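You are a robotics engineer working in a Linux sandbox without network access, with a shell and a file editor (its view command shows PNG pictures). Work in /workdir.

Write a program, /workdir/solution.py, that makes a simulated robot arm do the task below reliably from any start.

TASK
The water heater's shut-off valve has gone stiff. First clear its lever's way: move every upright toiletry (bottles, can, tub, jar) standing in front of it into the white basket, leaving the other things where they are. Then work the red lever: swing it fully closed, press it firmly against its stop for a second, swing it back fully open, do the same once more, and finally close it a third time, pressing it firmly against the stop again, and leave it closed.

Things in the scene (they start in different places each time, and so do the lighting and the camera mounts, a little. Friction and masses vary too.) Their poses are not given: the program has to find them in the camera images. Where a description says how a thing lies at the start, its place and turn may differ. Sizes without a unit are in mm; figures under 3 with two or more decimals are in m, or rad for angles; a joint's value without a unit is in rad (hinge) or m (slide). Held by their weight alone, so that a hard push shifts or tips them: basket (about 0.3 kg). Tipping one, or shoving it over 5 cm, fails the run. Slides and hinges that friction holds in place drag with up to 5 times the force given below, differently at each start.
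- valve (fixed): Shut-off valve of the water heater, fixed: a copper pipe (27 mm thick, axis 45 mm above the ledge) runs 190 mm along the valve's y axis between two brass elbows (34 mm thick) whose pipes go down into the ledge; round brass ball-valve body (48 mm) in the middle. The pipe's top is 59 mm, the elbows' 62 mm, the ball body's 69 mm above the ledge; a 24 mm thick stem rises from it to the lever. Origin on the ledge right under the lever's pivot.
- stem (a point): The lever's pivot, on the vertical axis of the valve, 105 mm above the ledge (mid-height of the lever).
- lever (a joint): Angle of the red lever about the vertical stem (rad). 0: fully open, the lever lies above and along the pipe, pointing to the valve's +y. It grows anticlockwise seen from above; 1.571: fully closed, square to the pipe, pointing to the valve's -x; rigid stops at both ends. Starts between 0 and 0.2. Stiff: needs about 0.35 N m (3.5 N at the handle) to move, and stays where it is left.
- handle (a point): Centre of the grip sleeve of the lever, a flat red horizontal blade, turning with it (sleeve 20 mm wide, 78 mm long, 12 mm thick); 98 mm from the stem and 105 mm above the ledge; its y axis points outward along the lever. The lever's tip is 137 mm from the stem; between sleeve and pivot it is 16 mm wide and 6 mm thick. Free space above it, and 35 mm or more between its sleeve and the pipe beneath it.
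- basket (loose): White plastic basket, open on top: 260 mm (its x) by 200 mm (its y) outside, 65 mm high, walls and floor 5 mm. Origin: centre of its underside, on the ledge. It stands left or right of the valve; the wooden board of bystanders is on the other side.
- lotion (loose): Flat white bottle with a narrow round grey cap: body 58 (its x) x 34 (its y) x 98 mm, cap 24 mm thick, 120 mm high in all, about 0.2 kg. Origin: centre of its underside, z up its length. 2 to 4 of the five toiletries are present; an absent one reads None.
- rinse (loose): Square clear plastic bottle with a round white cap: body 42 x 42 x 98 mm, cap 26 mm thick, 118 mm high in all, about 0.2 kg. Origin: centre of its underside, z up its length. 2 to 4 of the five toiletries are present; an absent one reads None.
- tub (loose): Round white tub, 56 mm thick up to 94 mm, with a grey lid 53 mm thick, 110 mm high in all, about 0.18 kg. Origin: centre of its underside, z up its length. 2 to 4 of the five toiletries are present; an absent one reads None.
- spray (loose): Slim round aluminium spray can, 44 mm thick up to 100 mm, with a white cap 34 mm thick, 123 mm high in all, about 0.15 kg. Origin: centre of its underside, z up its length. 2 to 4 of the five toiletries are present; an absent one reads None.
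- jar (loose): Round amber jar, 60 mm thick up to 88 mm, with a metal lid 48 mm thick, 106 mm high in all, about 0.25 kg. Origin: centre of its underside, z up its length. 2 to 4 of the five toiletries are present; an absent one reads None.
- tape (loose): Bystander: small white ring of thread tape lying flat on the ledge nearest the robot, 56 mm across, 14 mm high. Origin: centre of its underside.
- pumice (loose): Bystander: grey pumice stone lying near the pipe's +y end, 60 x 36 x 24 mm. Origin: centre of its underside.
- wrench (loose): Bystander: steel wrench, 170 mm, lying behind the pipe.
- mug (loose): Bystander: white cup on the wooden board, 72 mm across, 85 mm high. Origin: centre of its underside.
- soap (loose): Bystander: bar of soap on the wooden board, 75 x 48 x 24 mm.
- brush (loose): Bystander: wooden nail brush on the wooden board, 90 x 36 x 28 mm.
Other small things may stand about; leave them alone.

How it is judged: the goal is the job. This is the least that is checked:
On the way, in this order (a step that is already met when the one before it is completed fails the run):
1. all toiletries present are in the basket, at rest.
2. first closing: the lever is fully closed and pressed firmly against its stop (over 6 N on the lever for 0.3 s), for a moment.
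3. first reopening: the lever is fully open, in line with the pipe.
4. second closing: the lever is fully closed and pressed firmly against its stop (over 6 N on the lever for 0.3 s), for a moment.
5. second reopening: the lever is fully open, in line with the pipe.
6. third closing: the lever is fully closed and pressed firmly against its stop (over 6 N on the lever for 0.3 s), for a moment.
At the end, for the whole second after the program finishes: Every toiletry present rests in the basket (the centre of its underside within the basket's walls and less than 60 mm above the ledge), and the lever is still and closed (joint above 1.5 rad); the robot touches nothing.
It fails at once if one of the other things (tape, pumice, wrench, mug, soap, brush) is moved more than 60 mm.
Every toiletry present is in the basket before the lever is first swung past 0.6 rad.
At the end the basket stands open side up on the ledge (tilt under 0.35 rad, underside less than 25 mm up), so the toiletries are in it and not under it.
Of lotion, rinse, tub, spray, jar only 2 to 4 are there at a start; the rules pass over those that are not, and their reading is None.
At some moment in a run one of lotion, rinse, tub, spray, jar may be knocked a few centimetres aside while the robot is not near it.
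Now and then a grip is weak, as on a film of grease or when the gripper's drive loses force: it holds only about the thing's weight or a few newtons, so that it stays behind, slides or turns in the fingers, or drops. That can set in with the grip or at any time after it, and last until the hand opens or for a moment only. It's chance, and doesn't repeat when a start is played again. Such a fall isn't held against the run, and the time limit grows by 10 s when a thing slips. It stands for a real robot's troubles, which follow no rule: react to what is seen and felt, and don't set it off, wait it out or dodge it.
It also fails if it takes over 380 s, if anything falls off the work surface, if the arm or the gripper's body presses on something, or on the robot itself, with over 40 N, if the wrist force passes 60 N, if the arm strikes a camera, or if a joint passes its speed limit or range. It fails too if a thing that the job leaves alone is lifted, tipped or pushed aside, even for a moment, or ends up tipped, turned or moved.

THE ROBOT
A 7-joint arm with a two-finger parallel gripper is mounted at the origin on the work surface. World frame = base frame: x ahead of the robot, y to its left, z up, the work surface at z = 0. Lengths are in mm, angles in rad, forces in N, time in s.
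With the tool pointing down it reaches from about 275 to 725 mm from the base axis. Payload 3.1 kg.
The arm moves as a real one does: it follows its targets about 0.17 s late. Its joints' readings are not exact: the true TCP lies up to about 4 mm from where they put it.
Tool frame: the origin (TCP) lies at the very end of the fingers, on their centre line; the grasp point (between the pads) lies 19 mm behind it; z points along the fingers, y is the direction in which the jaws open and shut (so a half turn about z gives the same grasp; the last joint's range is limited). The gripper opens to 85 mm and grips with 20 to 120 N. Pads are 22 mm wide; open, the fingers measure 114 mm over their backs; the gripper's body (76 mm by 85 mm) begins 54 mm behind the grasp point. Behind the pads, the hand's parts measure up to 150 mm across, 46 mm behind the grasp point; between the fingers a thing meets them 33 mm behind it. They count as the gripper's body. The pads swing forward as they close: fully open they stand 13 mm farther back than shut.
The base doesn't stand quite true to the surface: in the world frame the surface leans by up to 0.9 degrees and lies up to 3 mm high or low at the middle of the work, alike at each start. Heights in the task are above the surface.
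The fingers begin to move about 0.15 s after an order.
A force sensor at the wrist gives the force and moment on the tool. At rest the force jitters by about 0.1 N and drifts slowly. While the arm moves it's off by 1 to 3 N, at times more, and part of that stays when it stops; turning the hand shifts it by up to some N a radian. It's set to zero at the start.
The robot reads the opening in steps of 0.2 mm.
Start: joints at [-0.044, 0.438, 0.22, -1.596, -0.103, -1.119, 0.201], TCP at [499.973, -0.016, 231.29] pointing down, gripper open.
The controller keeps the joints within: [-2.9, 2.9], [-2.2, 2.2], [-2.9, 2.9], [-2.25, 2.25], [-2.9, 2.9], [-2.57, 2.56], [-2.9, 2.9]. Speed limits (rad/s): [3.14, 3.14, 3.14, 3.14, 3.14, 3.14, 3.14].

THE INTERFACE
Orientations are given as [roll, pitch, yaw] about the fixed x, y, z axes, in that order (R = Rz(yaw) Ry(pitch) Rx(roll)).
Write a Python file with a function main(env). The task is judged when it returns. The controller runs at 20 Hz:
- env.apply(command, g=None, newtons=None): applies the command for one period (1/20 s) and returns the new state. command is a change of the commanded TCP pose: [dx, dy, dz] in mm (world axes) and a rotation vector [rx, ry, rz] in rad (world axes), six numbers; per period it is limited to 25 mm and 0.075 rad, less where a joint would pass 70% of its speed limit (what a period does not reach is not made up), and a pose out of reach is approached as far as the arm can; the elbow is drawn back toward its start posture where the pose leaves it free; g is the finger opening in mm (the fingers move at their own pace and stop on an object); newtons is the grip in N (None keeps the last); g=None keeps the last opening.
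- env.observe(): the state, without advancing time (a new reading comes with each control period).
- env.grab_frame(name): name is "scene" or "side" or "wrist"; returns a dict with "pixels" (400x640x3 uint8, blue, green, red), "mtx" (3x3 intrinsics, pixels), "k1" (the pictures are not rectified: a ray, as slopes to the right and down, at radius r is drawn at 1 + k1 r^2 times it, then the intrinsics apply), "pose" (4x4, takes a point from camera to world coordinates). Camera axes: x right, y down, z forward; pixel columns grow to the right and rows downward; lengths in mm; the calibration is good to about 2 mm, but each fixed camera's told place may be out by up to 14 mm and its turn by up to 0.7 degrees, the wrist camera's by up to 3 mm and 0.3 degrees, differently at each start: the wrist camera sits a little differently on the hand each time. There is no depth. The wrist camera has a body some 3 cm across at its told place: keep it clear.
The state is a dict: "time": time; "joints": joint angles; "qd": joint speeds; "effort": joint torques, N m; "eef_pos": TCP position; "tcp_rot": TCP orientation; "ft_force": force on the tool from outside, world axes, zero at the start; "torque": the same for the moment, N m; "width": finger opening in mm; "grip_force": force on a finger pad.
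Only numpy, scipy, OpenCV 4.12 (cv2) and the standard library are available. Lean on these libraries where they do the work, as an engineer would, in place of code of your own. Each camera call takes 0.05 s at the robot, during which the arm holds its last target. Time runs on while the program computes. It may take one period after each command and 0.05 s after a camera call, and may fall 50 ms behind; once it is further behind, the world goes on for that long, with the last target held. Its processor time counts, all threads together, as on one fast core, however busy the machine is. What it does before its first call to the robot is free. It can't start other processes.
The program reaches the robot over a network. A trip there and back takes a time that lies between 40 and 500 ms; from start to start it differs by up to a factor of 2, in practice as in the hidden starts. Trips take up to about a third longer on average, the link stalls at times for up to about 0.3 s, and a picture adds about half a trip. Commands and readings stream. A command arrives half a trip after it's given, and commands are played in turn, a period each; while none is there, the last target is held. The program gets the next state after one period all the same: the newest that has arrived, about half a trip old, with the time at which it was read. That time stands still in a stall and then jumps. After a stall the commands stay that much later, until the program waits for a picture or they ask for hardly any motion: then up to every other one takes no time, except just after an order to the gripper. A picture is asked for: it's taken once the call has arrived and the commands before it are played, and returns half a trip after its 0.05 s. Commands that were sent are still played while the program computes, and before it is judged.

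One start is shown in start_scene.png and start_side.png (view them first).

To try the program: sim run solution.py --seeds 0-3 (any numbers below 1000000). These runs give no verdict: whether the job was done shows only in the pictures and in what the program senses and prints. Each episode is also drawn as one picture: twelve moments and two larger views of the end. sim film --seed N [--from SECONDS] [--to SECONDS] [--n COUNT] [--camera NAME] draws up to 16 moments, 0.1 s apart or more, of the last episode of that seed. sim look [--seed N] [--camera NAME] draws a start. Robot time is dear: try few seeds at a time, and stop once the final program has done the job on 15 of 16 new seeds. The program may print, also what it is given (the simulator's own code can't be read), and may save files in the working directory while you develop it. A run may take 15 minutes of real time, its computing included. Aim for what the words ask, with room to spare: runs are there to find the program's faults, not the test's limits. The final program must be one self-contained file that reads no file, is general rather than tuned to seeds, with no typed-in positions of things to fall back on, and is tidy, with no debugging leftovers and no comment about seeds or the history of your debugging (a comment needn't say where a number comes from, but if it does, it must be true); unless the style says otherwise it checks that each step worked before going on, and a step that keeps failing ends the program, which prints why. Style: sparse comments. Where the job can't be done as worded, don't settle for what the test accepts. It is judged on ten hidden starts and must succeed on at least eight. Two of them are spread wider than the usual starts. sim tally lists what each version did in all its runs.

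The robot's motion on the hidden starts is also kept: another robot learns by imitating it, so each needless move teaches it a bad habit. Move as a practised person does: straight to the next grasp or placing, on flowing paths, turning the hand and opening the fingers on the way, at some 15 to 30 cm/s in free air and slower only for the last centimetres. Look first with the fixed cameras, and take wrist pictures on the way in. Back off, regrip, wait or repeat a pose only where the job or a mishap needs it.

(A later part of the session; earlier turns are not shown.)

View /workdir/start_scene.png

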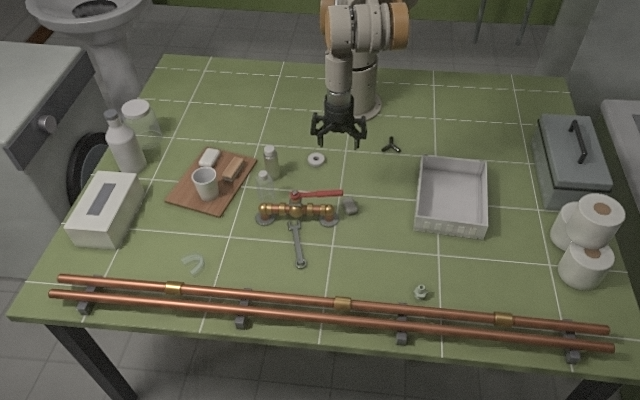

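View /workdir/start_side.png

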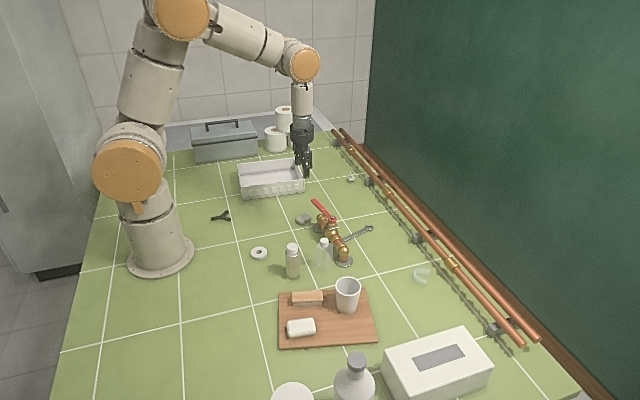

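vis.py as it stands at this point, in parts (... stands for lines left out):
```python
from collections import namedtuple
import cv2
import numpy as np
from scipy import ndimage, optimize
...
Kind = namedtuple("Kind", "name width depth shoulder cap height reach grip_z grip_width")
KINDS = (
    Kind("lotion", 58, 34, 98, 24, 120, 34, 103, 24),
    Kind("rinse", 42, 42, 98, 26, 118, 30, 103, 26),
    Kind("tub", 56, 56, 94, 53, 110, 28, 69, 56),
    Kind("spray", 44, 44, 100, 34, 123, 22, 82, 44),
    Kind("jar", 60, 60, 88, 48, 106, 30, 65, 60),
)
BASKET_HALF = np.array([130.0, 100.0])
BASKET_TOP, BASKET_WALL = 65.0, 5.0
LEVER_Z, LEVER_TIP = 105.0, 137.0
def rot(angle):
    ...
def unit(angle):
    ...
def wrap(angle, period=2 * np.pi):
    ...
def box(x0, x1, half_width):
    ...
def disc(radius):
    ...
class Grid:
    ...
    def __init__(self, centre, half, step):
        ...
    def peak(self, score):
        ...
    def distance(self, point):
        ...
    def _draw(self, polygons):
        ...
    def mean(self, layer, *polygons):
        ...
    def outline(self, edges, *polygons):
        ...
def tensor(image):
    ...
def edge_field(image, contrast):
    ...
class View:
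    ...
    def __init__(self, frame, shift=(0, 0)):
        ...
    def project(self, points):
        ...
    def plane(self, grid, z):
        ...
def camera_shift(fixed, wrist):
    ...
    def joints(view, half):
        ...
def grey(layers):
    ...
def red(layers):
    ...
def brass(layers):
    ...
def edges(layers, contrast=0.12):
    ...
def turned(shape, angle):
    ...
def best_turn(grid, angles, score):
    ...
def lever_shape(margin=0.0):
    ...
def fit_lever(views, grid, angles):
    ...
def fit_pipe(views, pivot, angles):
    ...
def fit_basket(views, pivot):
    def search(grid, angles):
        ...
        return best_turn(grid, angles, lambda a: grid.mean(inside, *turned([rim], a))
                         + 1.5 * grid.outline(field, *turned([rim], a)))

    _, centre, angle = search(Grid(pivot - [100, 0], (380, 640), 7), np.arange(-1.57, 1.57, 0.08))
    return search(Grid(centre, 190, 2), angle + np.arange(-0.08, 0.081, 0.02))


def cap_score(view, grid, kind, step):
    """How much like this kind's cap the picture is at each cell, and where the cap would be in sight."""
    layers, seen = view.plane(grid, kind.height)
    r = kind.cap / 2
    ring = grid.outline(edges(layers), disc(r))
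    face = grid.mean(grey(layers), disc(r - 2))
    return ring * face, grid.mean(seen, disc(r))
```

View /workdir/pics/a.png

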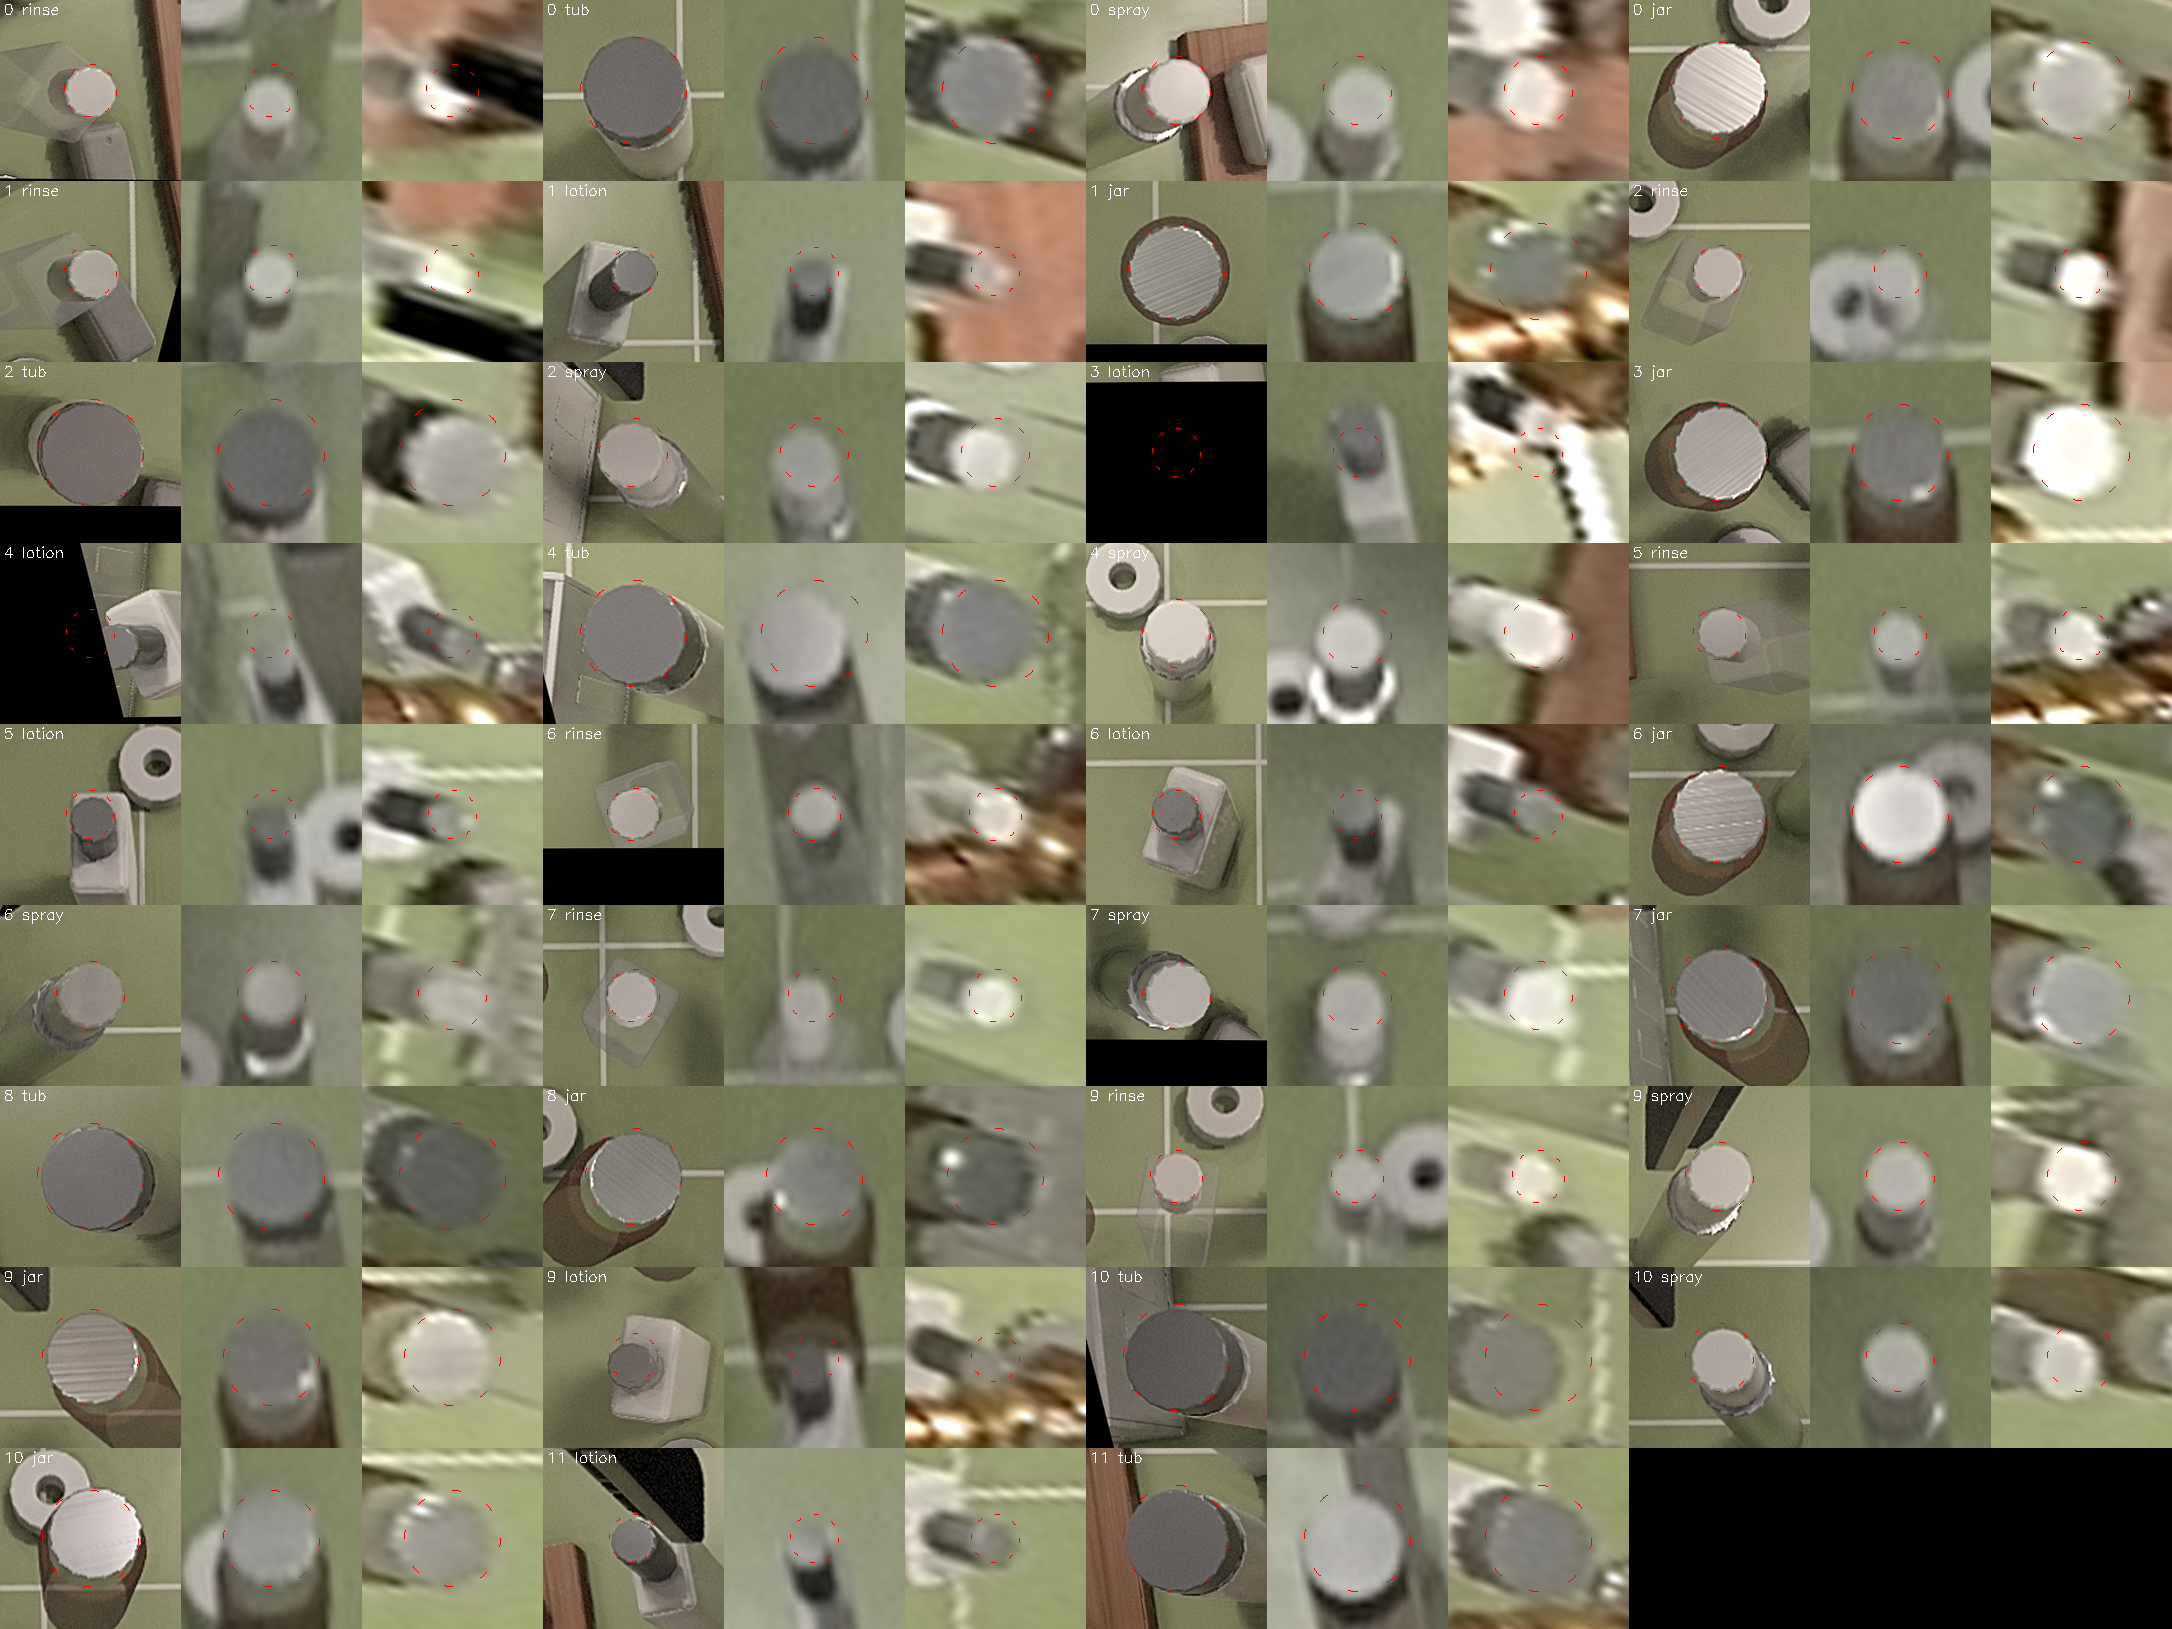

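```bash
cd /workdir; python3 - <<'E'
s=open('vis.py').read()
s=s[:s.index('def cap_score(')]+'''def cap_score(view, grid, kind, slack):
    """How much like this kind's cap the picture is at each cell, give or take `slack` mm; NaN out of sight."""
    layers, seen = view.plane(grid, kind.height - 1)
    r = kind.cap / 2 - 0.7
    field = edges(layers)
    ring = grid.outline(field, disc(r))
    face = grid.mean(grey(layers), disc(r - 2))
    if slack:
        body = np.min([grid.mean(grey(view.plane(grid, z)[0]), disc(8)) for z in (60, 90)], axis=0)
        n = 2 * int(slack / grid.step) + 1
        score = cv2.dilate((ring + 0.15 * body) * face, np.ones((n, n)))
    else:
        rough = grid.mean(np.hypot(*field), disc(0.6 * r))
        score = ring * face * np.clip(1.2 - 1.5 * rough, 0.2, 1)
    return np.where(grid.mean(seen, disc(r)) > 0.85, np.maximum(score, 0.01), np.nan)
'''
open('vis.py','w').write(s)
E
cat > t3.py <<'E'
from t2 import *
import time
np.set_printoptions(suppress=True,precision=2,linewidth=200)
for i,d in enumerate(D):
  w=View(d['wrist']); F=[View(d[n],camera_shift(View(d[n]),w)) for n in ('scene','side')]
  p=np.array(V[i][:2]); y=V[i][2]
  for usew in (1,0):
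    t=time.process_time()
    g=Grid(p+rot(y)@[-130,0],(140,200),1.5)
    M=np.array([[cap_score(v,g,k,s) for v,s in zip((w,*F),(0,4.5,4.5))] for k in KINDS])
    if not usew: M[:,0]=np.nan
    M2=np.where(np.isnan(M),np.array([.4,.2,.2])[:,None,None],M)
    T=(M2[:,0]**2*M2[:,1]*M2[:,2])**.25
    print(i,usew,round(time.process_time()-t,2),len(GT[i]))
    for j in range(len(GT[i])+2):
        k,a,b=np.unravel_index(T.argmax(),T.shape); q=(g.xy[a,b]-p)@rot(y)
        tr=[n for n,x in GT[i].items() if np.linalg.norm(q-x)<22]
        print('    ',KINDS[k].name.ljust(7),str(tr).ljust(10),f'{T[k,a,b]:.2f}',M[k,:,a,b],q.round())
        T[:,g.distance(g.xy[a,b])<48]=0
E
python3 t3.py
```

```text
0 1 0.28 4
     rinse   ['rinse']  0.67 [0.79 0.71 0.47] [-96.  91.]
     tub     ['tub']    0.67 [0.76 0.51 0.69] [-167.  -91.]
     jar     ['jar']    0.67 [0.85 0.44 0.62] [-157.   -4.]
     spray   ['spray']  0.65 [0.76 0.61 0.53] [-182.   96.]
     lotion  []         0.28 [nan nan nan] [-244. -218.]
     lotion  []         0.28 [nan nan nan] [-250. -169.]
0 0 0.25 4
     jar     ['tub']    0.49 [ nan 0.56 0.64] [-168.  -94.]
     lotion  ['rinse']  0.49 [ nan 0.68 0.53] [-93.  85.]
     spray   ['spray']  0.48 [ nan 0.61 0.53] [-181.   92.]
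     jar     ['jar']    0.46 [ nan 0.46 0.62] [-155.   -9.]
     lotion  []         0.28 [nan nan nan] [-244. -218.]
     lotion  []         0.28 [nan nan nan] [-250. -169.]
1 1 0.27 3
     lotion  ['rinse']  0.64 [0.8  0.66 0.41] [-83.  84.]
     jar     ['jar']    0.50 [0.87 0.71 0.12] [-78. -95.]
     lotion  ['lotion'] 0.48 [0.76 0.39 0.22] [-174.   91.]
     lotion  []         0.28 [nan nan nan] [-310. -167.]
     lotion  []         0.28 [nan nan nan] [-300. -120.]
1 0 0.28 3
     lotion  ['rinse']  0.47 [ nan 0.66 0.47] [-87.  78.]
     lotion  ['lotion'] 0.34 [ nan 0.39 0.22] [-177.   84.]
     jar     ['jar']    0.34 [ nan 0.71 0.12] [-82. -99.]
     lotion  []         0.28 [nan nan nan] [-310. -167.]
     lotion  []         0.28 [nan nan nan] [-300. -120.]
2 1 0.27 3
     rinse   ['rinse']  0.67 [0.84 0.39 0.73] [-176.   88.]
     tub     ['tub']    0.63 [0.82 0.56 0.41] [-90.  84.]
     spray   ['spray']  0.58 [0.73 0.46 0.46] [-177.  -98.]
     lotion  []         0.28 [nan nan nan] [-224. -227.]
     lotion  []         0.28 [nan nan nan] [-234. -180.]
2 0 0.27 3
     jar     ['tub']    0.47 [ nan 0.61 0.5 ] [-88.  86.]
     rinse   ['rinse']  0.46 [ nan 0.39 0.73] [-176.   87.]
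     spray   ['spray']  0.43 [ nan 0.46 0.46] [-176. -104.]
     lotion  []         0.28 [nan nan nan] [-224. -227.]
     lotion  []         0.28 [nan nan nan] [-234. -180.]
3 1 0.27 2
     jar     ['jar']    0.70 [0.88 0.49 0.62] [-83.  91.]
     rinse   ['lotion'] 0.42 [ nan 0.6  0.32] [-68. -95.]
     lotion  []         0.28 [nan nan nan] [-344. -120.]
     lotion  []         0.28 [nan nan nan] [-324.  -76.]
3 0 0.27 2
     jar     ['jar']    0.47 [ nan 0.49 0.62] [-86.  87.]
     rinse   ['lotion'] 0.42 [ nan 0.6  0.32] [-68. -95.]
     lotion  []         0.28 [nan nan nan] [-344. -120.]
     lotion  []         0.28 [nan nan nan] [-324.  -76.]
4 1 0.28 3
     spray   ['spray']  0.66 [0.7  0.62 0.63] [-173.   94.]
     tub     ['tub']    0.62 [0.77 0.48 0.52] [-167.  -87.]
     rinse   ['lotion'] 0.43 [ nan 0.38 0.58] [ -68. -101.]
     lotion  []         0.37 [ nan 0.32 0.36] [ -99. -168.]
     lotion  []         0.36 [ nan 0.5  0.22] [-28. -73.]
4 0 0.28 3
     spray   ['spray']  0.50 [ nan 0.62 0.63] [-174.   89.]
     jar     ['tub']    0.48 [ nan 0.6  0.56] [-169.  -95.]
     rinse   ['lotion'] 0.43 [ nan 0.38 0.58] [ -68. -101.]
     lotion  []         0.37 [ nan 0.32 0.36] [ -99. -168.]
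     lotion  []         0.36 [ nan 0.5  0.22] [-28. -73.]
5 1 0.27 2
     rinse   ['rinse']  0.70 [0.74 0.63 0.7 ] [-87. -92.]
     lotion  ['lotion'] 0.41 [0.69 0.33 0.18] [-160.   -0.]
     lotion  []         0.28 [nan nan nan] [-298. -179.]
     lotion  []         0.28 [nan nan nan] [-291. -132.]
5 0 0.28 2
     rinse   ['rinse']  0.52 [ nan 0.63 0.7 ] [-88. -98.]
     rinse   ['lotion'] 0.35 [ nan 0.42 0.23] [-155.   -9.]
     spray   []         0.30 [ nan 0.23 0.22] [-108.    3.]
     lotion  []         0.28 [nan nan nan] [-298. -179.]
6 1 0.27 4
     rinse   ['rinse']  0.74 [0.73 0.83 0.67] [ -84. -103.]
     jar     ['jar']    0.58 [0.87 0.9  0.17] [-159.    0.]
     spray   ['spray']  0.52 [0.81 0.44 0.24] [-176.   84.]
     lotion  ['lotion'] 0.52 [0.61 0.4  0.48] [-173.  -95.]
     lotion  []         0.28 [nan nan nan] [-311. -165.]
     lotion  []         0.28 [nan nan nan] [-301. -117.]
6 0 0.27 4
     rinse   ['rinse']  0.55 [ nan 0.83 0.67] [ -87. -103.]
     rinse   ['lotion'] 0.43 [ nan 0.46 0.44] [-167.  -96.]
     jar     ['jar']    0.40 [ nan 0.9  0.17] [-163.   -3.]
     spray   ['spray']  0.36 [ nan 0.44 0.24] [-178.   83.]
     lotion  []         0.32 [ nan 0.39 0.16] [-133.   34.]
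     lotion  []         0.28 [nan nan nan] [-311. -165.]
7 1 0.27 3
     jar     ['jar']    0.62 [0.83 0.52 0.41] [-173.  -97.]
     rinse   ['rinse']  0.62 [0.75 0.55 0.46] [-157.   -3.]
     spray   ['spray']  0.61 [0.78 0.63 0.37] [-95.  85.]
     lotion  []         0.28 [nan nan nan] [-224. -227.]
     lotion  []         0.28 [nan nan nan] [-234. -180.]
7 0 0.27 3
     rinse   ['rinse']  0.45 [ nan 0.55 0.46] [-157.   -9.]
     spray   ['spray']  0.44 [ nan 0.63 0.37] [-93.  81.]
     jar     ['jar']    0.43 [ nan 0.52 0.41] [-171. -105.]
     lotion  []         0.28 [nan nan nan] [-224. -227.]
     lotion  []         0.28 [nan nan nan] [-234. -180.]
8 1 0.28 2
     tub     ['tub']    0.64 [0.85 0.54 0.42] [-78. -93.]
     jar     ['jar']    0.50 [0.78 0.34 0.3 ] [-177.   93.]
     lotion  []         0.28 [nan nan nan] [-224. -227.]
     lotion  []         0.28 [nan nan nan] [-234. -180.]
8 0 0.28 2
     jar     ['tub']    0.46 [ nan 0.6  0.47] [-82. -97.]
     jar     ['jar']    0.36 [ nan 0.34 0.3 ] [-179.   87.]
     spray   []         0.31 [ nan 0.37 0.15] [-134.   61.]
     lotion  []         0.28 [nan nan nan] [-224. -227.]
9 1 0.28 4
     spray   ['spray']  0.71 [0.78 0.65 0.65] [-173.   92.]
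     jar     ['jar']    0.66 [0.86 0.48 0.52] [-176.  -96.]
     rinse   ['rinse']  0.59 [0.76 0.45 0.45] [-154.   -4.]
     lotion  ['lotion'] 0.42 [0.49 0.42 0.32] [-76. -89.]
     lotion  []         0.28 [nan nan nan] [-285. -191.]
     lotion  []         0.28 [nan nan nan] [-281. -143.]
9 0 0.27 4
     spray   ['spray']  0.51 [ nan 0.65 0.65] [-177.   86.]
     jar     ['jar']    0.45 [ nan 0.48 0.52] [-178. -102.]
     lotion  ['rinse']  0.43 [ nan 0.46 0.46] [-156.  -12.]
     rinse   ['lotion'] 0.40 [ nan 0.57 0.29] [-69. -93.]
     lotion  []         0.28 [nan nan nan] [-285. -191.]
     lotion  []         0.28 [nan nan nan] [-281. -143.]
10 1 0.28 3
     spray   ['spray']  0.71 [0.83 0.7  0.52] [-152.  -12.]
     tub     ['tub']    0.51 [0.72 0.58 0.22] [ -72. -101.]
     jar     ['jar']    0.49 [0.67 0.49 0.26] [-178.   80.]
     lotion  []         0.29 [ nan 0.19 0.25] [ -61. -179.]
     lotion  []         0.28 [nan nan nan] [-215. -230.]
10 0 0.27 3
     spray   ['spray']  0.50 [ nan 0.7  0.58] [-151.  -20.]
     jar     ['tub']    0.45 [ nan 0.61 0.43] [ -70. -110.]
     jar     ['jar']    0.39 [ nan 0.49 0.29] [-178.   76.]
     lotion  []         0.29 [ nan 0.19 0.25] [ -61. -179.]
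     lotion  []         0.28 [nan nan nan] [-215. -230.]
11 1 0.26 2
     tub     ['tub']    0.61 [0.71 0.68 0.4 ] [-85. -97.]
     lotion  ['lotion'] 0.48 [0.73 0.39 0.25] [-178.  -97.]
     spray   []         0.29 [ nan 0.13 0.34] [-107. -159.]
     lotion  []         0.28 [nan nan nan] [-267. -204.]
11 0 0.27 2
     jar     ['tub']    0.49 [ nan 0.7  0.52] [ -87. -104.]
     rinse   ['lotion'] 0.39 [ nan 0.33 0.44] [-180. -108.]
     jar     []         0.30 [ nan 0.16 0.34] [-100. -152.]
     lotion  []         0.28 [nan nan nan] [-267. -204.]
```

```bash
cd /workdir; cat > arm.py <<'E'


PERIOD = 0.05
START = np.array([499.973, -0.016, 231.29])


def rounded(points, radius):
    """The polyline with its corners rounded, sampled every millimetre or so."""
    corners = [points[0]]
    for p in points[1:]:
        if np.linalg.norm(p - corners[-1]) > 0.5:
            corners.append(p)
    curve, t = [points[0][None]], np.linspace(0, 1, 40)[:, None]
    for i in range(1, len(corners) - 1):
        a, b, c = corners[i - 1:i + 2]
        p = b + (a - b) * min(radius / np.linalg.norm(a - b), 0.9 if i == 1 else 0.5)
        q = b + (c - b) * min(radius / np.linalg.norm(c - b), 0.9 if i == len(corners) - 2 else 0.5)
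        curve.append((1 - t) ** 2 * p + 2 * t * (1 - t) * b + t ** 2 * q)
    curve = np.vstack(curve + [points[-1]])
    along = np.r_[0, np.cumsum(np.linalg.norm(np.diff(curve, axis=0), axis=1))]
    s = np.linspace(0, along[-1], int(along[-1]) + 8)
    return np.column_stack([np.interp(s, along, c) for c in curve.T])


def timed(poses, limit, accel=800.0):
    """Poses (x, y, z, yaw) along a path, resampled to one a period, within the speed limit given for each."""
    scaled = poses * [1, 1, 1, 60]
    ds = np.maximum(np.linalg.norm(np.diff(scaled, axis=0), axis=1), 1e-6)
    s = np.r_[0, np.cumsum(ds)]
    heading = np.gradient(scaled, s, axis=0)
    bend = np.linalg.norm(np.gradient(heading, s, axis=0), axis=1)
    v2 = np.minimum(limit, 75 / (np.abs(heading[:, 3]) + 1e-6)) ** 2
    v2 = np.minimum(v2, 1.3 * accel / (bend + 1e-6))
    v2[[0, -1]] = 0
    ramp = 2 * accel * s
    v = np.sqrt(np.minimum(np.minimum.accumulate(v2 - ramp) + ramp,
                           np.minimum.accumulate((v2 + ramp)[::-1])[::-1] - ramp).clip(0))
    t = np.r_[0, np.cumsum(2 * ds / (v[1:] + v[:-1] + 1e-6))]
    ticks = np.linspace(0, t[-1], int(t[-1] / PERIOD) + 2)[1:]
    return np.column_stack([np.interp(ticks, t, c) for c in poses.T])


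class Arm:
    """Streams poses (x, y, z, yaw) of the downward-pointing tool."""

    def __init__(self, env):
        self.env, self.state = env, env.observe()
        self.pose = np.r_[START, 0.0]

    def step(self, pose=None, opening=None, newtons=None):
        pose = self.pose if pose is None else np.asarray(pose, float)
        dx, dy, dz, dyaw = pose - self.pose
        self.state = self.env.apply([dx, dy, dz, 0, 0, dyaw], opening, newtons)
        self.pose = pose

    def wait(self, seconds, until=None):
        for _ in range(round(seconds / PERIOD)):
            if until and until():
                return True
            self.step()
        return False

    def play(self, poses, stop=None):
        for pose in poses:
            self.step(pose)
            if stop and stop():
                return False
        return True

    def move(self, *points, yaw=None, speed=260.0, land=None, stop=None, radius=50.0):
        """Flow through the points, turning between the first and last corner; False if stop() broke it off."""
        points = [self.pose[:3], *(np.array(p, float) for p in points)]
        path = rounded(points, radius)
        s = np.r_[0, np.cumsum(np.linalg.norm(np.diff(path, axis=0), axis=1))]
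        limit = np.full(len(s), speed)
        if land:
            limit[s > s[-1] - land[0]] = land[1]
        u = np.linspace(0, 1, len(s))
        yaw = self.pose[3] if yaw is None else yaw
        turn = self.pose[3] + (yaw - self.pose[3]) * u * u * (3 - 2 * u)
        return self.play(timed(np.column_stack([path, turn]), limit), stop)
E
cat vis.py arm.py > exp3.py; cat >> exp3.py <<'E'

import pickle
np.set_printoptions(suppress=True,precision=2,linewidth=200)
def main(env):
    arm=Arm(env); log=[]; ostep=arm.step; frames=[]
    def step(*a,**k):
        ostep(*a,**k); log.append((arm.pose.copy(),arm.state))
    arm.step=step
    def look():
        f=env.grab_frame('wrist'); frames.append(f); return View(f)
    piv=np.array([600.,4.]); vy=.14
    for j,(k,q,dst) in enumerate([(KINDS[0],(-161,-1),(520,420)),(KINDS[1],(-87,-92),(420,400))]):
        p=piv+rot(vy)@q
        arm.step(None,50,20)
        arm.move([*arm.pose[:2],190] if j else arm.pose[:3],[*p,190]); w=look(); arm.wait(.5); w2=look()
        g=Grid(p,60,.7)
        for v in (w,w2):
            sc,p2=g.peak(np.nan_to_num(cap_score(v,g,k,0))); print(k.name,sc,p,p2,v.origin)
        arm.move([*p2,150],[*p2,k.grip_z],land=(15,80)); arm.wait(.2); arm.step(None,0,20); arm.wait(1.0); print('grip',arm.state['width'],arm.state['grip_force'],arm.state['ft_force'])
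        arm.move([*p2,k.grip_z+100],[*dst,k.grip_z+100],[*dst,k.grip_z+12]); arm.wait(.5); look(); print('above',arm.state['ft_force'])
        n=len(log)
        for i in range(13 if j==0 else 5): arm.step(arm.pose-[0,0,1 if j==0 else 2.6,0])
        arm.wait(.6)
        for c,s in log[n:]: print('   ',c[2].round(1),s['eef_pos'][2].round(1),s['ft_force'],s['width'],round(s['grip_force'],1))
        arm.step(None,45); arm.wait(.5)
    a=np.pi/2+.26
    arm.move([*arm.pose[:2],185],[*(piv+100*unit(a)),185],yaw=a-np.pi); arm.wait(.2); w=look()
    s,piv,a=fit_lever([w],Grid(piv,160,1),a+np.arange(-.06,.061,.01)); y=fit_pipe([w],piv,a+np.arange(-.3,.1,.005)); print('lever',s,piv,a-1.571,y-1.571)
    P=lambda t:np.r_[piv+100*unit(t),90,t-np.pi]
    arm.move([*P(a)[:2],130],P(a)[:3],yaw=a-np.pi,land=(15,80)); arm.step(None,24,20); arm.wait(.7)
    for rep,N in enumerate((20,60)):
      arm.step(None,24,N)
      for tgt,sg in ((y+np.pi/2,1),(y,-1)):
        n=len(log); t0=arm.pose[3]+np.pi
        arm.play(timed(np.array([P(t) for t in np.linspace(t0,tgt-sg*.05,100)]),150)); n2=len(log)
        def ft(s): return sg*s['ft_force'][:2]@-unit(s['tcp_rot'][2]+1.5*np.pi)
        for i in range(120):
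            arm.step(P(arm.pose[3]+np.pi+sg*.002))
            if ft(arm.state)>24 or arm.state['width']>28: break
        arm.wait(1)
        print('swing',N,sg)
        for c,s in log[n:n2:3]+log[n2::2]:
            d=s['eef_pos'][:2]-piv; th=np.arctan2(d[1],d[0])%(2*np.pi)
            print('   ',f"{c[3]+np.pi-y:.3f} {th-y:.3f}",np.r_[s['ft_force'][:2]@rot(th),s['ft_force'][2]],round(s['width'],1),round(s['grip_force'],1))
    arm.step(None,45); arm.wait(.5); arm.move([*arm.pose[:2],185]); look()
    pickle.dump((log,frames),open('/workdir/d/exp3.pkl','wb'))
E
sim run exp3.py --seeds 5
```

```text
seed 5: ran (48.51 s, 0.18 s of it while the program computed)
  peaks (forces smoothed over 0.04 s; joint_speed as a share of its limit): {'wrist_N': 56.12, 'joint_speed': 0.42}
  printed:
    lotion 0.5831004977226257 [440.71 -19.46] [441.41 -19.46] [520.86  -3.72 335.42]
    lotion 0.5855744481086731 [440.71 -19.46] [441.41 -19.46] [512.81  -4.81 331.62]
    grip 23.067 20.468553006649017 [1.19 1.77 8.71]
    above [ 0.08 -0.17 -2.22]
        114.0 115.1 [ 0.01 -0.3  -1.99] 23.067 19.8
        113.0 115.1 [ 0.07 -0.32 -2.07] 23.067 19.8
        112.0 115.1 [-0.04 -0.35 -2.15] 23.067 19.8
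        111.0 115.1 [ 0.02 -0.36 -2.18] 23.067 19.8
        110.0 115.0 [-0.2  -0.43 -1.9 ] 23.067 19.8
        109.0 114.8 [-0.05 -0.39 -1.92] 23.067 19.8
        108.0 114.2 [ 0.14 -0.39 -2.13] 23.067 19.8
        107.0 113.2 [-0.08 -0.23 -2.21] 23.067 19.8
        106.0 112.0 [ 0.2  -0.36 -2.49] 23.067 19.8
        105.0 110.9 [ 0.12 -0.16 -1.91] 23.067 19.8
        104.0 110.6 [-1.65 -0.95  6.23] 23.067 20.4
        103.0 110.6 [-4.43 -2.3  18.18] 23.067 21.5
        102.0 110.6 [-5.15 -2.66 21.85] 23.067 21.8
        102.0 110.5 [-6.95 -3.05 29.61] 23.067 22.4
        102.0 110.5 [-8.6  -3.57 37.29] 23.067 23.1
        102.0 110.5 [-8.47 -4.43 34.25] 23.067 22.7
        102.0 110.0 [-10.89  -5.19  49.58] 23.067 24.6
        102.0 109.4 [-7.55 -3.58 43.34] 23.067 24.7
        102.0 108.5 [-6.49 -3.54 39.74] 23.067 25.2
        102.0 108.2 [-7.9  -4.02 42.3 ] 23.067 25.6
        102.0 108.2 [-8.46 -4.28 44.45] 23.067 25.7
        102.0 108.2 [-8.06 -4.45 42.75] 23.067 25.6
        102.0 108.2 [-8.12 -4.22 43.21] 23.067 25.6
        102.0 108.2 [-8.13 -4.14 43.26] 23.067 25.6
        102.0 108.2 [-8.15 -4.12 43.05] 23.067 25.6
    rinse 0.7758532762527466 [526.69 -99.24] [526.69 -99.94] [599.26 -68.21 336.29]
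    rinse 0.80816251039505 [526.69 -99.24] [526.69 -99.94] [599.3  -84.43 331.99]
    grip 24.930999999999997 20.98190188407898 [0.71 1.36 7.52]
    above [-0.16 -0.1  -1.34]
        112.4 115.0 [-0.   -0.19 -1.46] 24.930999999999997 20.2
        109.8 114.9 [ 0.   -0.37 -1.43] 24.930999999999997 20.2
        107.2 114.8 [ 0.17 -0.33 -1.29] 24.930999999999997 20.2
        104.6 114.8 [ 0.1  -0.25 -1.46] 24.930999999999997 20.2
        102.0 114.6 [-0.22 -0.32 -1.17] 24.930999999999997 20.2
        102.0 113.8 [ 0.11  0.1  -1.05] 24.930999999999997 20.2
        102.0 112.2 [ 0.23 -0.09 -1.31] 24.930999999999997 20.2
        102.0 110.5 [-0.01  0.27 -1.43] 24.930999999999997 20.2
        102.0 108.9 [-4.32 -2.6  28.47] 24.930999999999997 22.7
        102.0 108.8 [-7.72 -5.23 46.56] 24.930999999999997 24.1
        102.0 108.0 [-5.93 -3.76 46.1 ] 24.930999999999997 25.3
        102.0 107.7 [-5.78 -4.94 45.66] 24.930999999999997 25.4
        102.0 107.6 [-7.23 -5.07 50.24] 24.930999999999997 25.8
        102.0 107.7 [-7.13 -4.86 50.47] 24.930999999999997 25.8
        102.0 107.7 [-7.12 -4.66 51.26] 24.930999999999997 25.9
        102.0 107.7 [-7.38 -4.57 51.93] 24.930999999999997 25.9
        102.0 107.7 [-7.45 -4.23 52.54] 24.930999999999997 26.0
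    lever 0.9893602132797241 [593.   1.] 0.2397963267948966 0.16479632679489686
    swing 20 1
        0.086 0.088 [-0.51  0.1  -0.26] 24.0 0.0
        0.209 0.079 [-0.29 -0.36  0.07] 24.0 0.0
        0.395 0.093 [-0.65 -0.88 -0.58] 24.0 0.0
        0.581 0.192 [-1.16 -7.13 -8.6 ] 24.0 3.3
        0.767 0.367 [-0.58 -7.13 -6.91] 24.0 3.4
        0.953 0.547 [ 0.45 -6.87 -6.4 ] 24.0 3.4
        1.139 0.722 [ 0.37 -6.16 -6.98] 24.0 3.4
        1.325 0.920 [ 1.39 -7.41 -6.84] 24.0 3.5
        1.487 1.099 [ 0.59 -6.83 -7.12] 24.0 3.5
        1.523 1.299 [ 0.81 -6.4  -6.45] 24.0 3.4
        1.527 1.405 [-1.48 -6.59 -5.2 ] 24.0 3.5
        1.531 1.476 [-1.34 -6.51 -6.88] 24.0 3.6
        1.535 1.498 [-1.76 -5.51 -4.36] 24.0 2.8
        1.539 1.509 [-4.13 -6.09 -4.05] 24.0 3.0
        1.543 1.535 [-3.98 -6.34 -4.42] 24.0 3.4
        1.547 1.542 [-2.27 -7.74 -6.45] 24.0 4.0
        1.551 1.542 [-1.38 -8.83 -7.69] 24.0 4.5
        1.555 1.543 [ -0.65 -10.15  -8.94] 24.0 5.2
        1.559 1.544 [ -0.09 -11.58  -7.17] 24.0 5.9
        1.563 1.544 [  0.55 -12.85  -5.71] 24.0 6.5
        1.567 1.544 [  1.25 -13.82  -4.55] 24.0 7.1
        1.571 1.545 [  1.86 -15.13  -3.49] 24.0 7.7
        1.575 1.545 [  2.04 -16.63  -2.43] 24.0 8.3
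        1.579 1.545 [  2.46 -17.92  -1.38] 24.0 9.0
        1.583 1.545 [  3.13 -19.05  -0.23] 24.0 9.7
        1.587 1.545 [  3.57 -20.66   0.91] 24.0 10.4
        1.591 1.545 [  4.29 -21.88   1.86] 24.0 11.0
        1.595 1.545 [  4.79 -22.85   2.84] 24.0 11.6
        1.599 1.545 [  5.54 -24.49   4.21] 24.0 12.3
        1.599 1.545 [  6.07 -25.67   5.21] 24.0 13.0
        1.599 1.546 [  6.69 -27.13   6.38] 24.0 13.7
        1.599 1.546 [  7.18 -27.9    7.09] 24.0 14.1
        1.599 1.546 [  7.34 -28.15   7.49] 24.0 14.2
        1.599 1.546 [  7.67 -28.     7.87] 24.0 14.2
        1.599 1.545 [  7.96 -28.06   8.1 ] 24.0 14.2
        1.599 1.546 [  7.47 -28.1    8.07] 24.0 14.2
        1.599 1.546 [  7.41 -27.91   7.71] 24.0 14.1
        1.599 1.546 [  7.33 -27.79   7.75] 24.0 14.1
        1.599 1.546 [  7.35 -27.72   7.73] 24.0 14.1
    swing 20 -1
        1.587 1.545 [  7.33 -27.74   7.79] 24.0 14.0
        1.468 1.546 [  7.34 -27.63   7.83] 24.0 14.0
        1.284 1.546 [  5.18 -17.58   3.02] 24.0 8.9
        1.100 1.505 [ 0.26  6.16 -1.96] 24.0 3.1
        0.916 1.346 [6.49 9.12 2.56] 24.0 3.5
        0.732 1.160 [6.46 7.47 4.14] 24.0 3.6
        0.549 0.982 [6.31 8.03 3.36] 24.0 3.6
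        0.365 0.781 [6.03 7.39 4.11] 24.0 3.7
        0.181 0.600 [6.86 8.3  3.5 ] 24.0 3.7
        0.061 0.397 [4.89 8.3  5.81] 24.0 3.7
        0.048 0.269 [3.41 7.33 5.58] 24.0 3.7
        0.044 0.153 [3.73 6.12 5.72] 24.0 3.5
        0.040 0.089 [3.67 5.99 5.8 ] 24.0 3.4
        0.036 0.075 [-3.28  6.14  1.47] 24.0 3.0
        0.032 0.066 [-4.41  5.78  3.45] 24.0 3.0
        0.028 0.057 [-3.46  5.66  4.21] 24.0 3.0
        0.024 0.046 [-2.42  5.75  5.32] 24.0 3.0
        0.020 0.036 [-1.99  5.63  5.24] 24.0 3.1
        0.016 0.029 [-2.21  6.05  5.34] 24.0 3.1
        0.012 0.026 [-2.04  6.3   5.02] 24.0 3.1
        0.008 0.021 [-2.25  5.82  4.86] 24.0 3.1
        0.004 0.017 [-1.99  6.19  4.86] 24.0 3.1
        0.000 0.012 [-2.41  6.1   4.81] 24.0 3.1
        -0.004 0.011 [-2.25  5.85  5.  ] 24.0 3.1
        -0.008 0.006 [-1.91  5.98  4.84] 24.0 3.1
        -0.012 0.002 [-2.29  5.95  5.05] 24.0 3.1
        -0.016 -0.002 [-2.3   6.14  4.79] 24.0 3.1
        -0.020 -0.006 [-2.18  5.88  4.64] 24.0 3.1
        -0.024 -0.010 [-1.92  6.02  4.92] 24.0 3.1
        -0.028 -0.014 [-2.05  5.91  4.89] 24.0 3.1
        -0.032 -0.018 [-1.99  5.9   5.05] 24.0 3.1
        -0.036 -0.022 [-2.22  6.03  4.79] 24.0 3.1
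        -0.040 -0.026 [-1.99  5.87  5.12] 24.0 3.1
        -0.044 -0.030 [-1.9   5.69  5.09] 24.0 3.1
        -0.048 -0.033 [-1.92  6.76  5.49] 24.0 3.4
        -0.052 -0.033 [-2.01  8.12  6.61] 24.0 4.1
        -0.056 -0.033 [-1.98  9.23  7.62] 24.0 4.7
        -0.060 -0.033 [-1.85 10.42  8.3 ] 24.0 5.3
        -0.064 -0.032 [-1.87 11.76  9.31] 24.0 6.0
        -0.068 -0.032 [-1.61 12.99 10.19] 24.0 6.6
        -0.072 -0.032 [-1.37 14.43 11.4 ] 24.0 7.3
        -0.076 -0.032 [-1.35 15.61 12.25] 24.0 8.0
        -0.080 -0.032 [-1.21 16.8  13.43] 24.0 8.6
        -0.084 -0.032 [-1.1  18.02 14.47] 24.0 9.3
        -0.088 -0.032 [-1.26 19.68 15.45] 24.0 9.9
        -0.092 -0.032 [-0.88 20.8  16.5 ] 24.0 10.6
        -0.096 -0.032 [-0.85 21.77 17.67] 24.0 11.2
        -0.100 -0.032 [-0.59 22.91 18.73] 24.0 11.8
        -0.104 -0.032 [-0.58 24.14 19.94] 24.0 12.3
        -0.104 -0.031 [-0.46 25.09 21.15] 24.0 12.9
        -0.104 -0.031 [-0.14 26.06 22.96] 24.0 13.4
        -0.104 -0.031 [ 0.16 27.31 22.91] 24.0 14.0
        -0.104 -0.031 [ 0.06 28.36 22.29] 24.0 14.6
        -0.104 -0.031 [ 0.13 27.98 22.44] 24.0 14.4
        -0.104 -0.031 [ 0.13 27.86 21.99] 24.0 14.3
        -0.104 -0.031 [ 0.15 27.61 21.81] 24.0 14.2
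        -0.104 -0.031 [ 0.14 27.38 21.75] 24.0 14.1
        -0.104 -0.031 [ 0.22 27.15 21.48] 24.0 14.0
        -0.104 -0.031 [ 0.12 26.93 21.32] 24.0 13.8
    swing 60 1
        -0.092 -0.031 [ 0.19 26.74 21.07] 24.0 13.7
        0.029 -0.031 [ 0.3  26.39 20.81] 24.0 13.6
        0.214 -0.031 [ 0.03 12.54 11.78] 24.0 6.6
        0.400 0.020 [-1.58 -7.19 -5.51] 24.0 3.2
        0.585 0.190 [-0.93 -7.05 -7.09] 24.0 3.4
        0.770 0.369 [ 1.1  -6.4  -6.82] 24.0 3.4
        0.955 0.551 [ 0.41 -6.82 -7.31] 24.0 3.4
        1.141 0.736 [ 1.08 -6.27 -6.07] 24.0 3.5
        1.326 0.924 [ 1.47 -7.55 -8.44] 24.0 3.5
        1.487 1.102 [ 1.63 -6.48 -6.68] 24.0 3.5
        1.523 1.301 [-0.31 -6.78 -7.43] 24.0 3.4
        1.527 1.408 [-0.14 -6.33 -5.47] 24.0 3.6
        1.531 1.481 [-0.88 -6.51 -6.19] 24.0 3.6
        1.535 1.494 [-1.92 -4.92 -3.84] 24.0 2.5
        1.539 1.524 [-3.97 -5.75 -4.71] 24.0 3.4
        1.543 1.540 [-2.48 -6.68 -5.69] 24.0 3.5
        1.547 1.542 [-1.37 -8.19 -7.34] 24.0 4.2
        1.551 1.543 [-0.82 -9.72 -8.8 ] 24.0 5.0
        1.555 1.543 [ -0.5  -10.82  -7.32] 24.0 5.5
        1.559 1.544 [  0.   -12.19  -6.47] 24.0 6.2
        1.563 1.544 [  0.37 -13.28  -5.69] 24.0 6.8
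        1.567 1.544 [  0.52 -14.32  -4.69] 24.0 7.3
        1.571 1.544 [  1.15 -15.72  -3.7 ] 24.0 8.0
        1.575 1.545 [  1.45 -17.01  -2.87] 24.0 8.6
        1.579 1.545 [  1.92 -18.1   -1.81] 24.0 9.2
        1.583 1.545 [  2.2  -19.63  -0.85] 24.0 9.9
        1.587 1.545 [  2.86 -20.84   0.2 ] 24.0 10.5
        1.591 1.545 [  3.47 -22.03   1.29] 24.0 11.2
        1.595 1.545 [  3.88 -23.14   2.19] 24.0 11.8
        1.597 1.545 [  4.27 -24.5    3.3 ] 24.0 12.5
        1.597 1.545 [  4.96 -25.94   4.38] 24.0 13.2
        1.597 1.545 [  5.46 -27.03   5.33] 24.0 13.7
        1.597 1.545 [  5.79 -27.44   6.09] 24.0 14.0
        1.597 1.546 [  6.08 -27.46   6.33] 24.0 14.0
        1.597 1.545 [  6.29 -27.42   6.43] 24.0 14.0
        1.597 1.546 [  6.51 -27.45   6.76] 24.0 13.9
        1.597 1.545 [  6.62 -27.35   7.  ] 24.0 13.9
        1.597 1.546 [  6.72 -27.28   7.27] 24.0 13.9
        1.597 1.546 [  6.96 -27.42   7.55] 24.0 13.9
    swing 60 -1
        1.585 1.545 [  7.09 -27.26   7.75] 24.0 13.9
        1.466 1.546 [  7.48 -27.17   8.18] 24.0 13.8
        1.282 1.545 [  4.75 -17.72   3.48] 24.0 8.8
        1.099 1.504 [ 0.9   7.07 -1.47] 24.0 2.9
        0.915 1.345 [4.19 7.54 4.13] 24.0 3.5
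        0.732 1.159 [6.41 8.33 3.67] 24.0 3.6
        0.548 0.971 [6.26 7.7  4.22] 24.0 3.7
        0.364 0.781 [6.61 8.47 4.43] 24.0 3.7
        0.181 0.600 [5.8  7.49 5.63] 24.0 3.7
        0.061 0.396 [5.76 6.35 4.93] 24.0 3.7
        0.048 0.268 [3.52 6.43 5.94] 24.0 3.7
        0.044 0.153 [1.96 6.56 6.28] 24.0 3.5
        0.040 0.089 [1.7  5.52 5.49] 24.0 3.4
        0.036 0.074 [-2.9  6.3  1.9] 24.0 3.0
        0.032 0.066 [-4.39  5.67  2.56] 24.0 2.9
        0.028 0.058 [-3.86  5.67  3.62] 24.0 3.0
        0.024 0.047 [-3.04  6.17  5.27] 24.0 3.0
        0.020 0.037 [-2.08  5.89  4.98] 24.0 3.1
        0.016 0.028 [-2.54  5.7   5.13] 24.0 3.1
        0.012 0.025 [-2.07  6.04  4.7 ] 24.0 3.1
        0.008 0.021 [-2.    6.08  4.75] 24.0 3.1
        0.004 0.016 [-2.03  6.15  4.77] 24.0 3.1
        0.000 0.015 [-1.88  6.21  4.83] 24.0 3.1
        -0.004 0.010 [-2.08  6.21  4.85] 24.0 3.1
        -0.008 0.006 [-2.13  6.41  5.13] 24.0 3.1
        -0.012 0.002 [-2.03  6.19  4.69] 24.0 3.1
        -0.016 -0.002 [-2.22  6.09  4.54] 24.0 3.1
        -0.020 -0.006 [-2.08  6.21  4.63] 24.0 3.1
        -0.024 -0.010 [-1.79  6.3   4.93] 24.0 3.1
        -0.028 -0.014 [-1.9   6.14  4.85] 24.0 3.1
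        -0.032 -0.018 [-1.99  6.25  4.87] 24.0 3.1
        -0.036 -0.022 [-2.07  6.24  4.71] 24.0 3.1
        -0.040 -0.026 [-1.71  6.32  4.88] 24.0 3.1
        -0.044 -0.030 [-1.85  6.02  4.92] 24.0 3.1
        -0.048 -0.033 [-2.13  6.97  5.42] 24.0 3.4
        -0.052 -0.033 [-1.96  8.04  6.49] 24.0 4.1
        -0.056 -0.033 [-1.76  9.28  7.34] 24.0 4.7
        -0.060 -0.033 [-1.59 10.63  8.51] 24.0 5.3
        -0.064 -0.032 [-1.57 11.93  9.43] 24.0 6.0
        -0.068 -0.033 [-1.72 12.81 10.34] 24.0 6.6
        -0.072 -0.032 [-1.24 14.43 11.51] 24.0 7.3
        -0.076 -0.032 [-1.11 15.77 12.54] 24.0 7.9
        -0.080 -0.032 [-1.23 16.91 13.6 ] 24.0 8.6
        -0.084 -0.032 [-1.13 18.19 14.53] 24.0 9.3
        -0.088 -0.032 [-0.94 19.64 15.62] 24.0 9.9
        -0.092 -0.032 [-0.98 20.65 16.81] 24.0 10.5
        -0.096 -0.032 [-0.77 21.77 17.76] 24.0 11.1
        -0.100 -0.032 [-0.54 22.84 19.11] 24.0 11.6
        -0.104 -0.031 [-0.31 23.67 20.61] 24.0 12.1
        -0.106 -0.031 [-0.25 24.73 21.64] 24.0 12.6
        -0.106 -0.031 [-0.12 25.37 22.94] 24.0 13.1
        -0.106 -0.031 [ 0.35 26.55 24.43] 24.0 13.6
        -0.106 -0.031 [ 0.28 28.2  25.48] 24.0 14.4
        -0.106 -0.031 [ 0.21 29.28 22.59] 24.0 15.0
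        -0.106 -0.031 [ 0.22 28.85 23.07] 24.0 14.7
        -0.106 -0.031 [ 0.26 28.68 22.51] 24.0 14.6
        -0.106 -0.031 [ 0.2  28.37 22.47] 24.0 14.5
        -0.106 -0.031 [ 0.25 28.14 22.16] 24.0 14.4
        -0.106 -0.031 [ 0.32 28.01 22.04] 24.0 14.3
seed 5 drawn, picture: /workdir/pics/film_15_5.png
1 run
```

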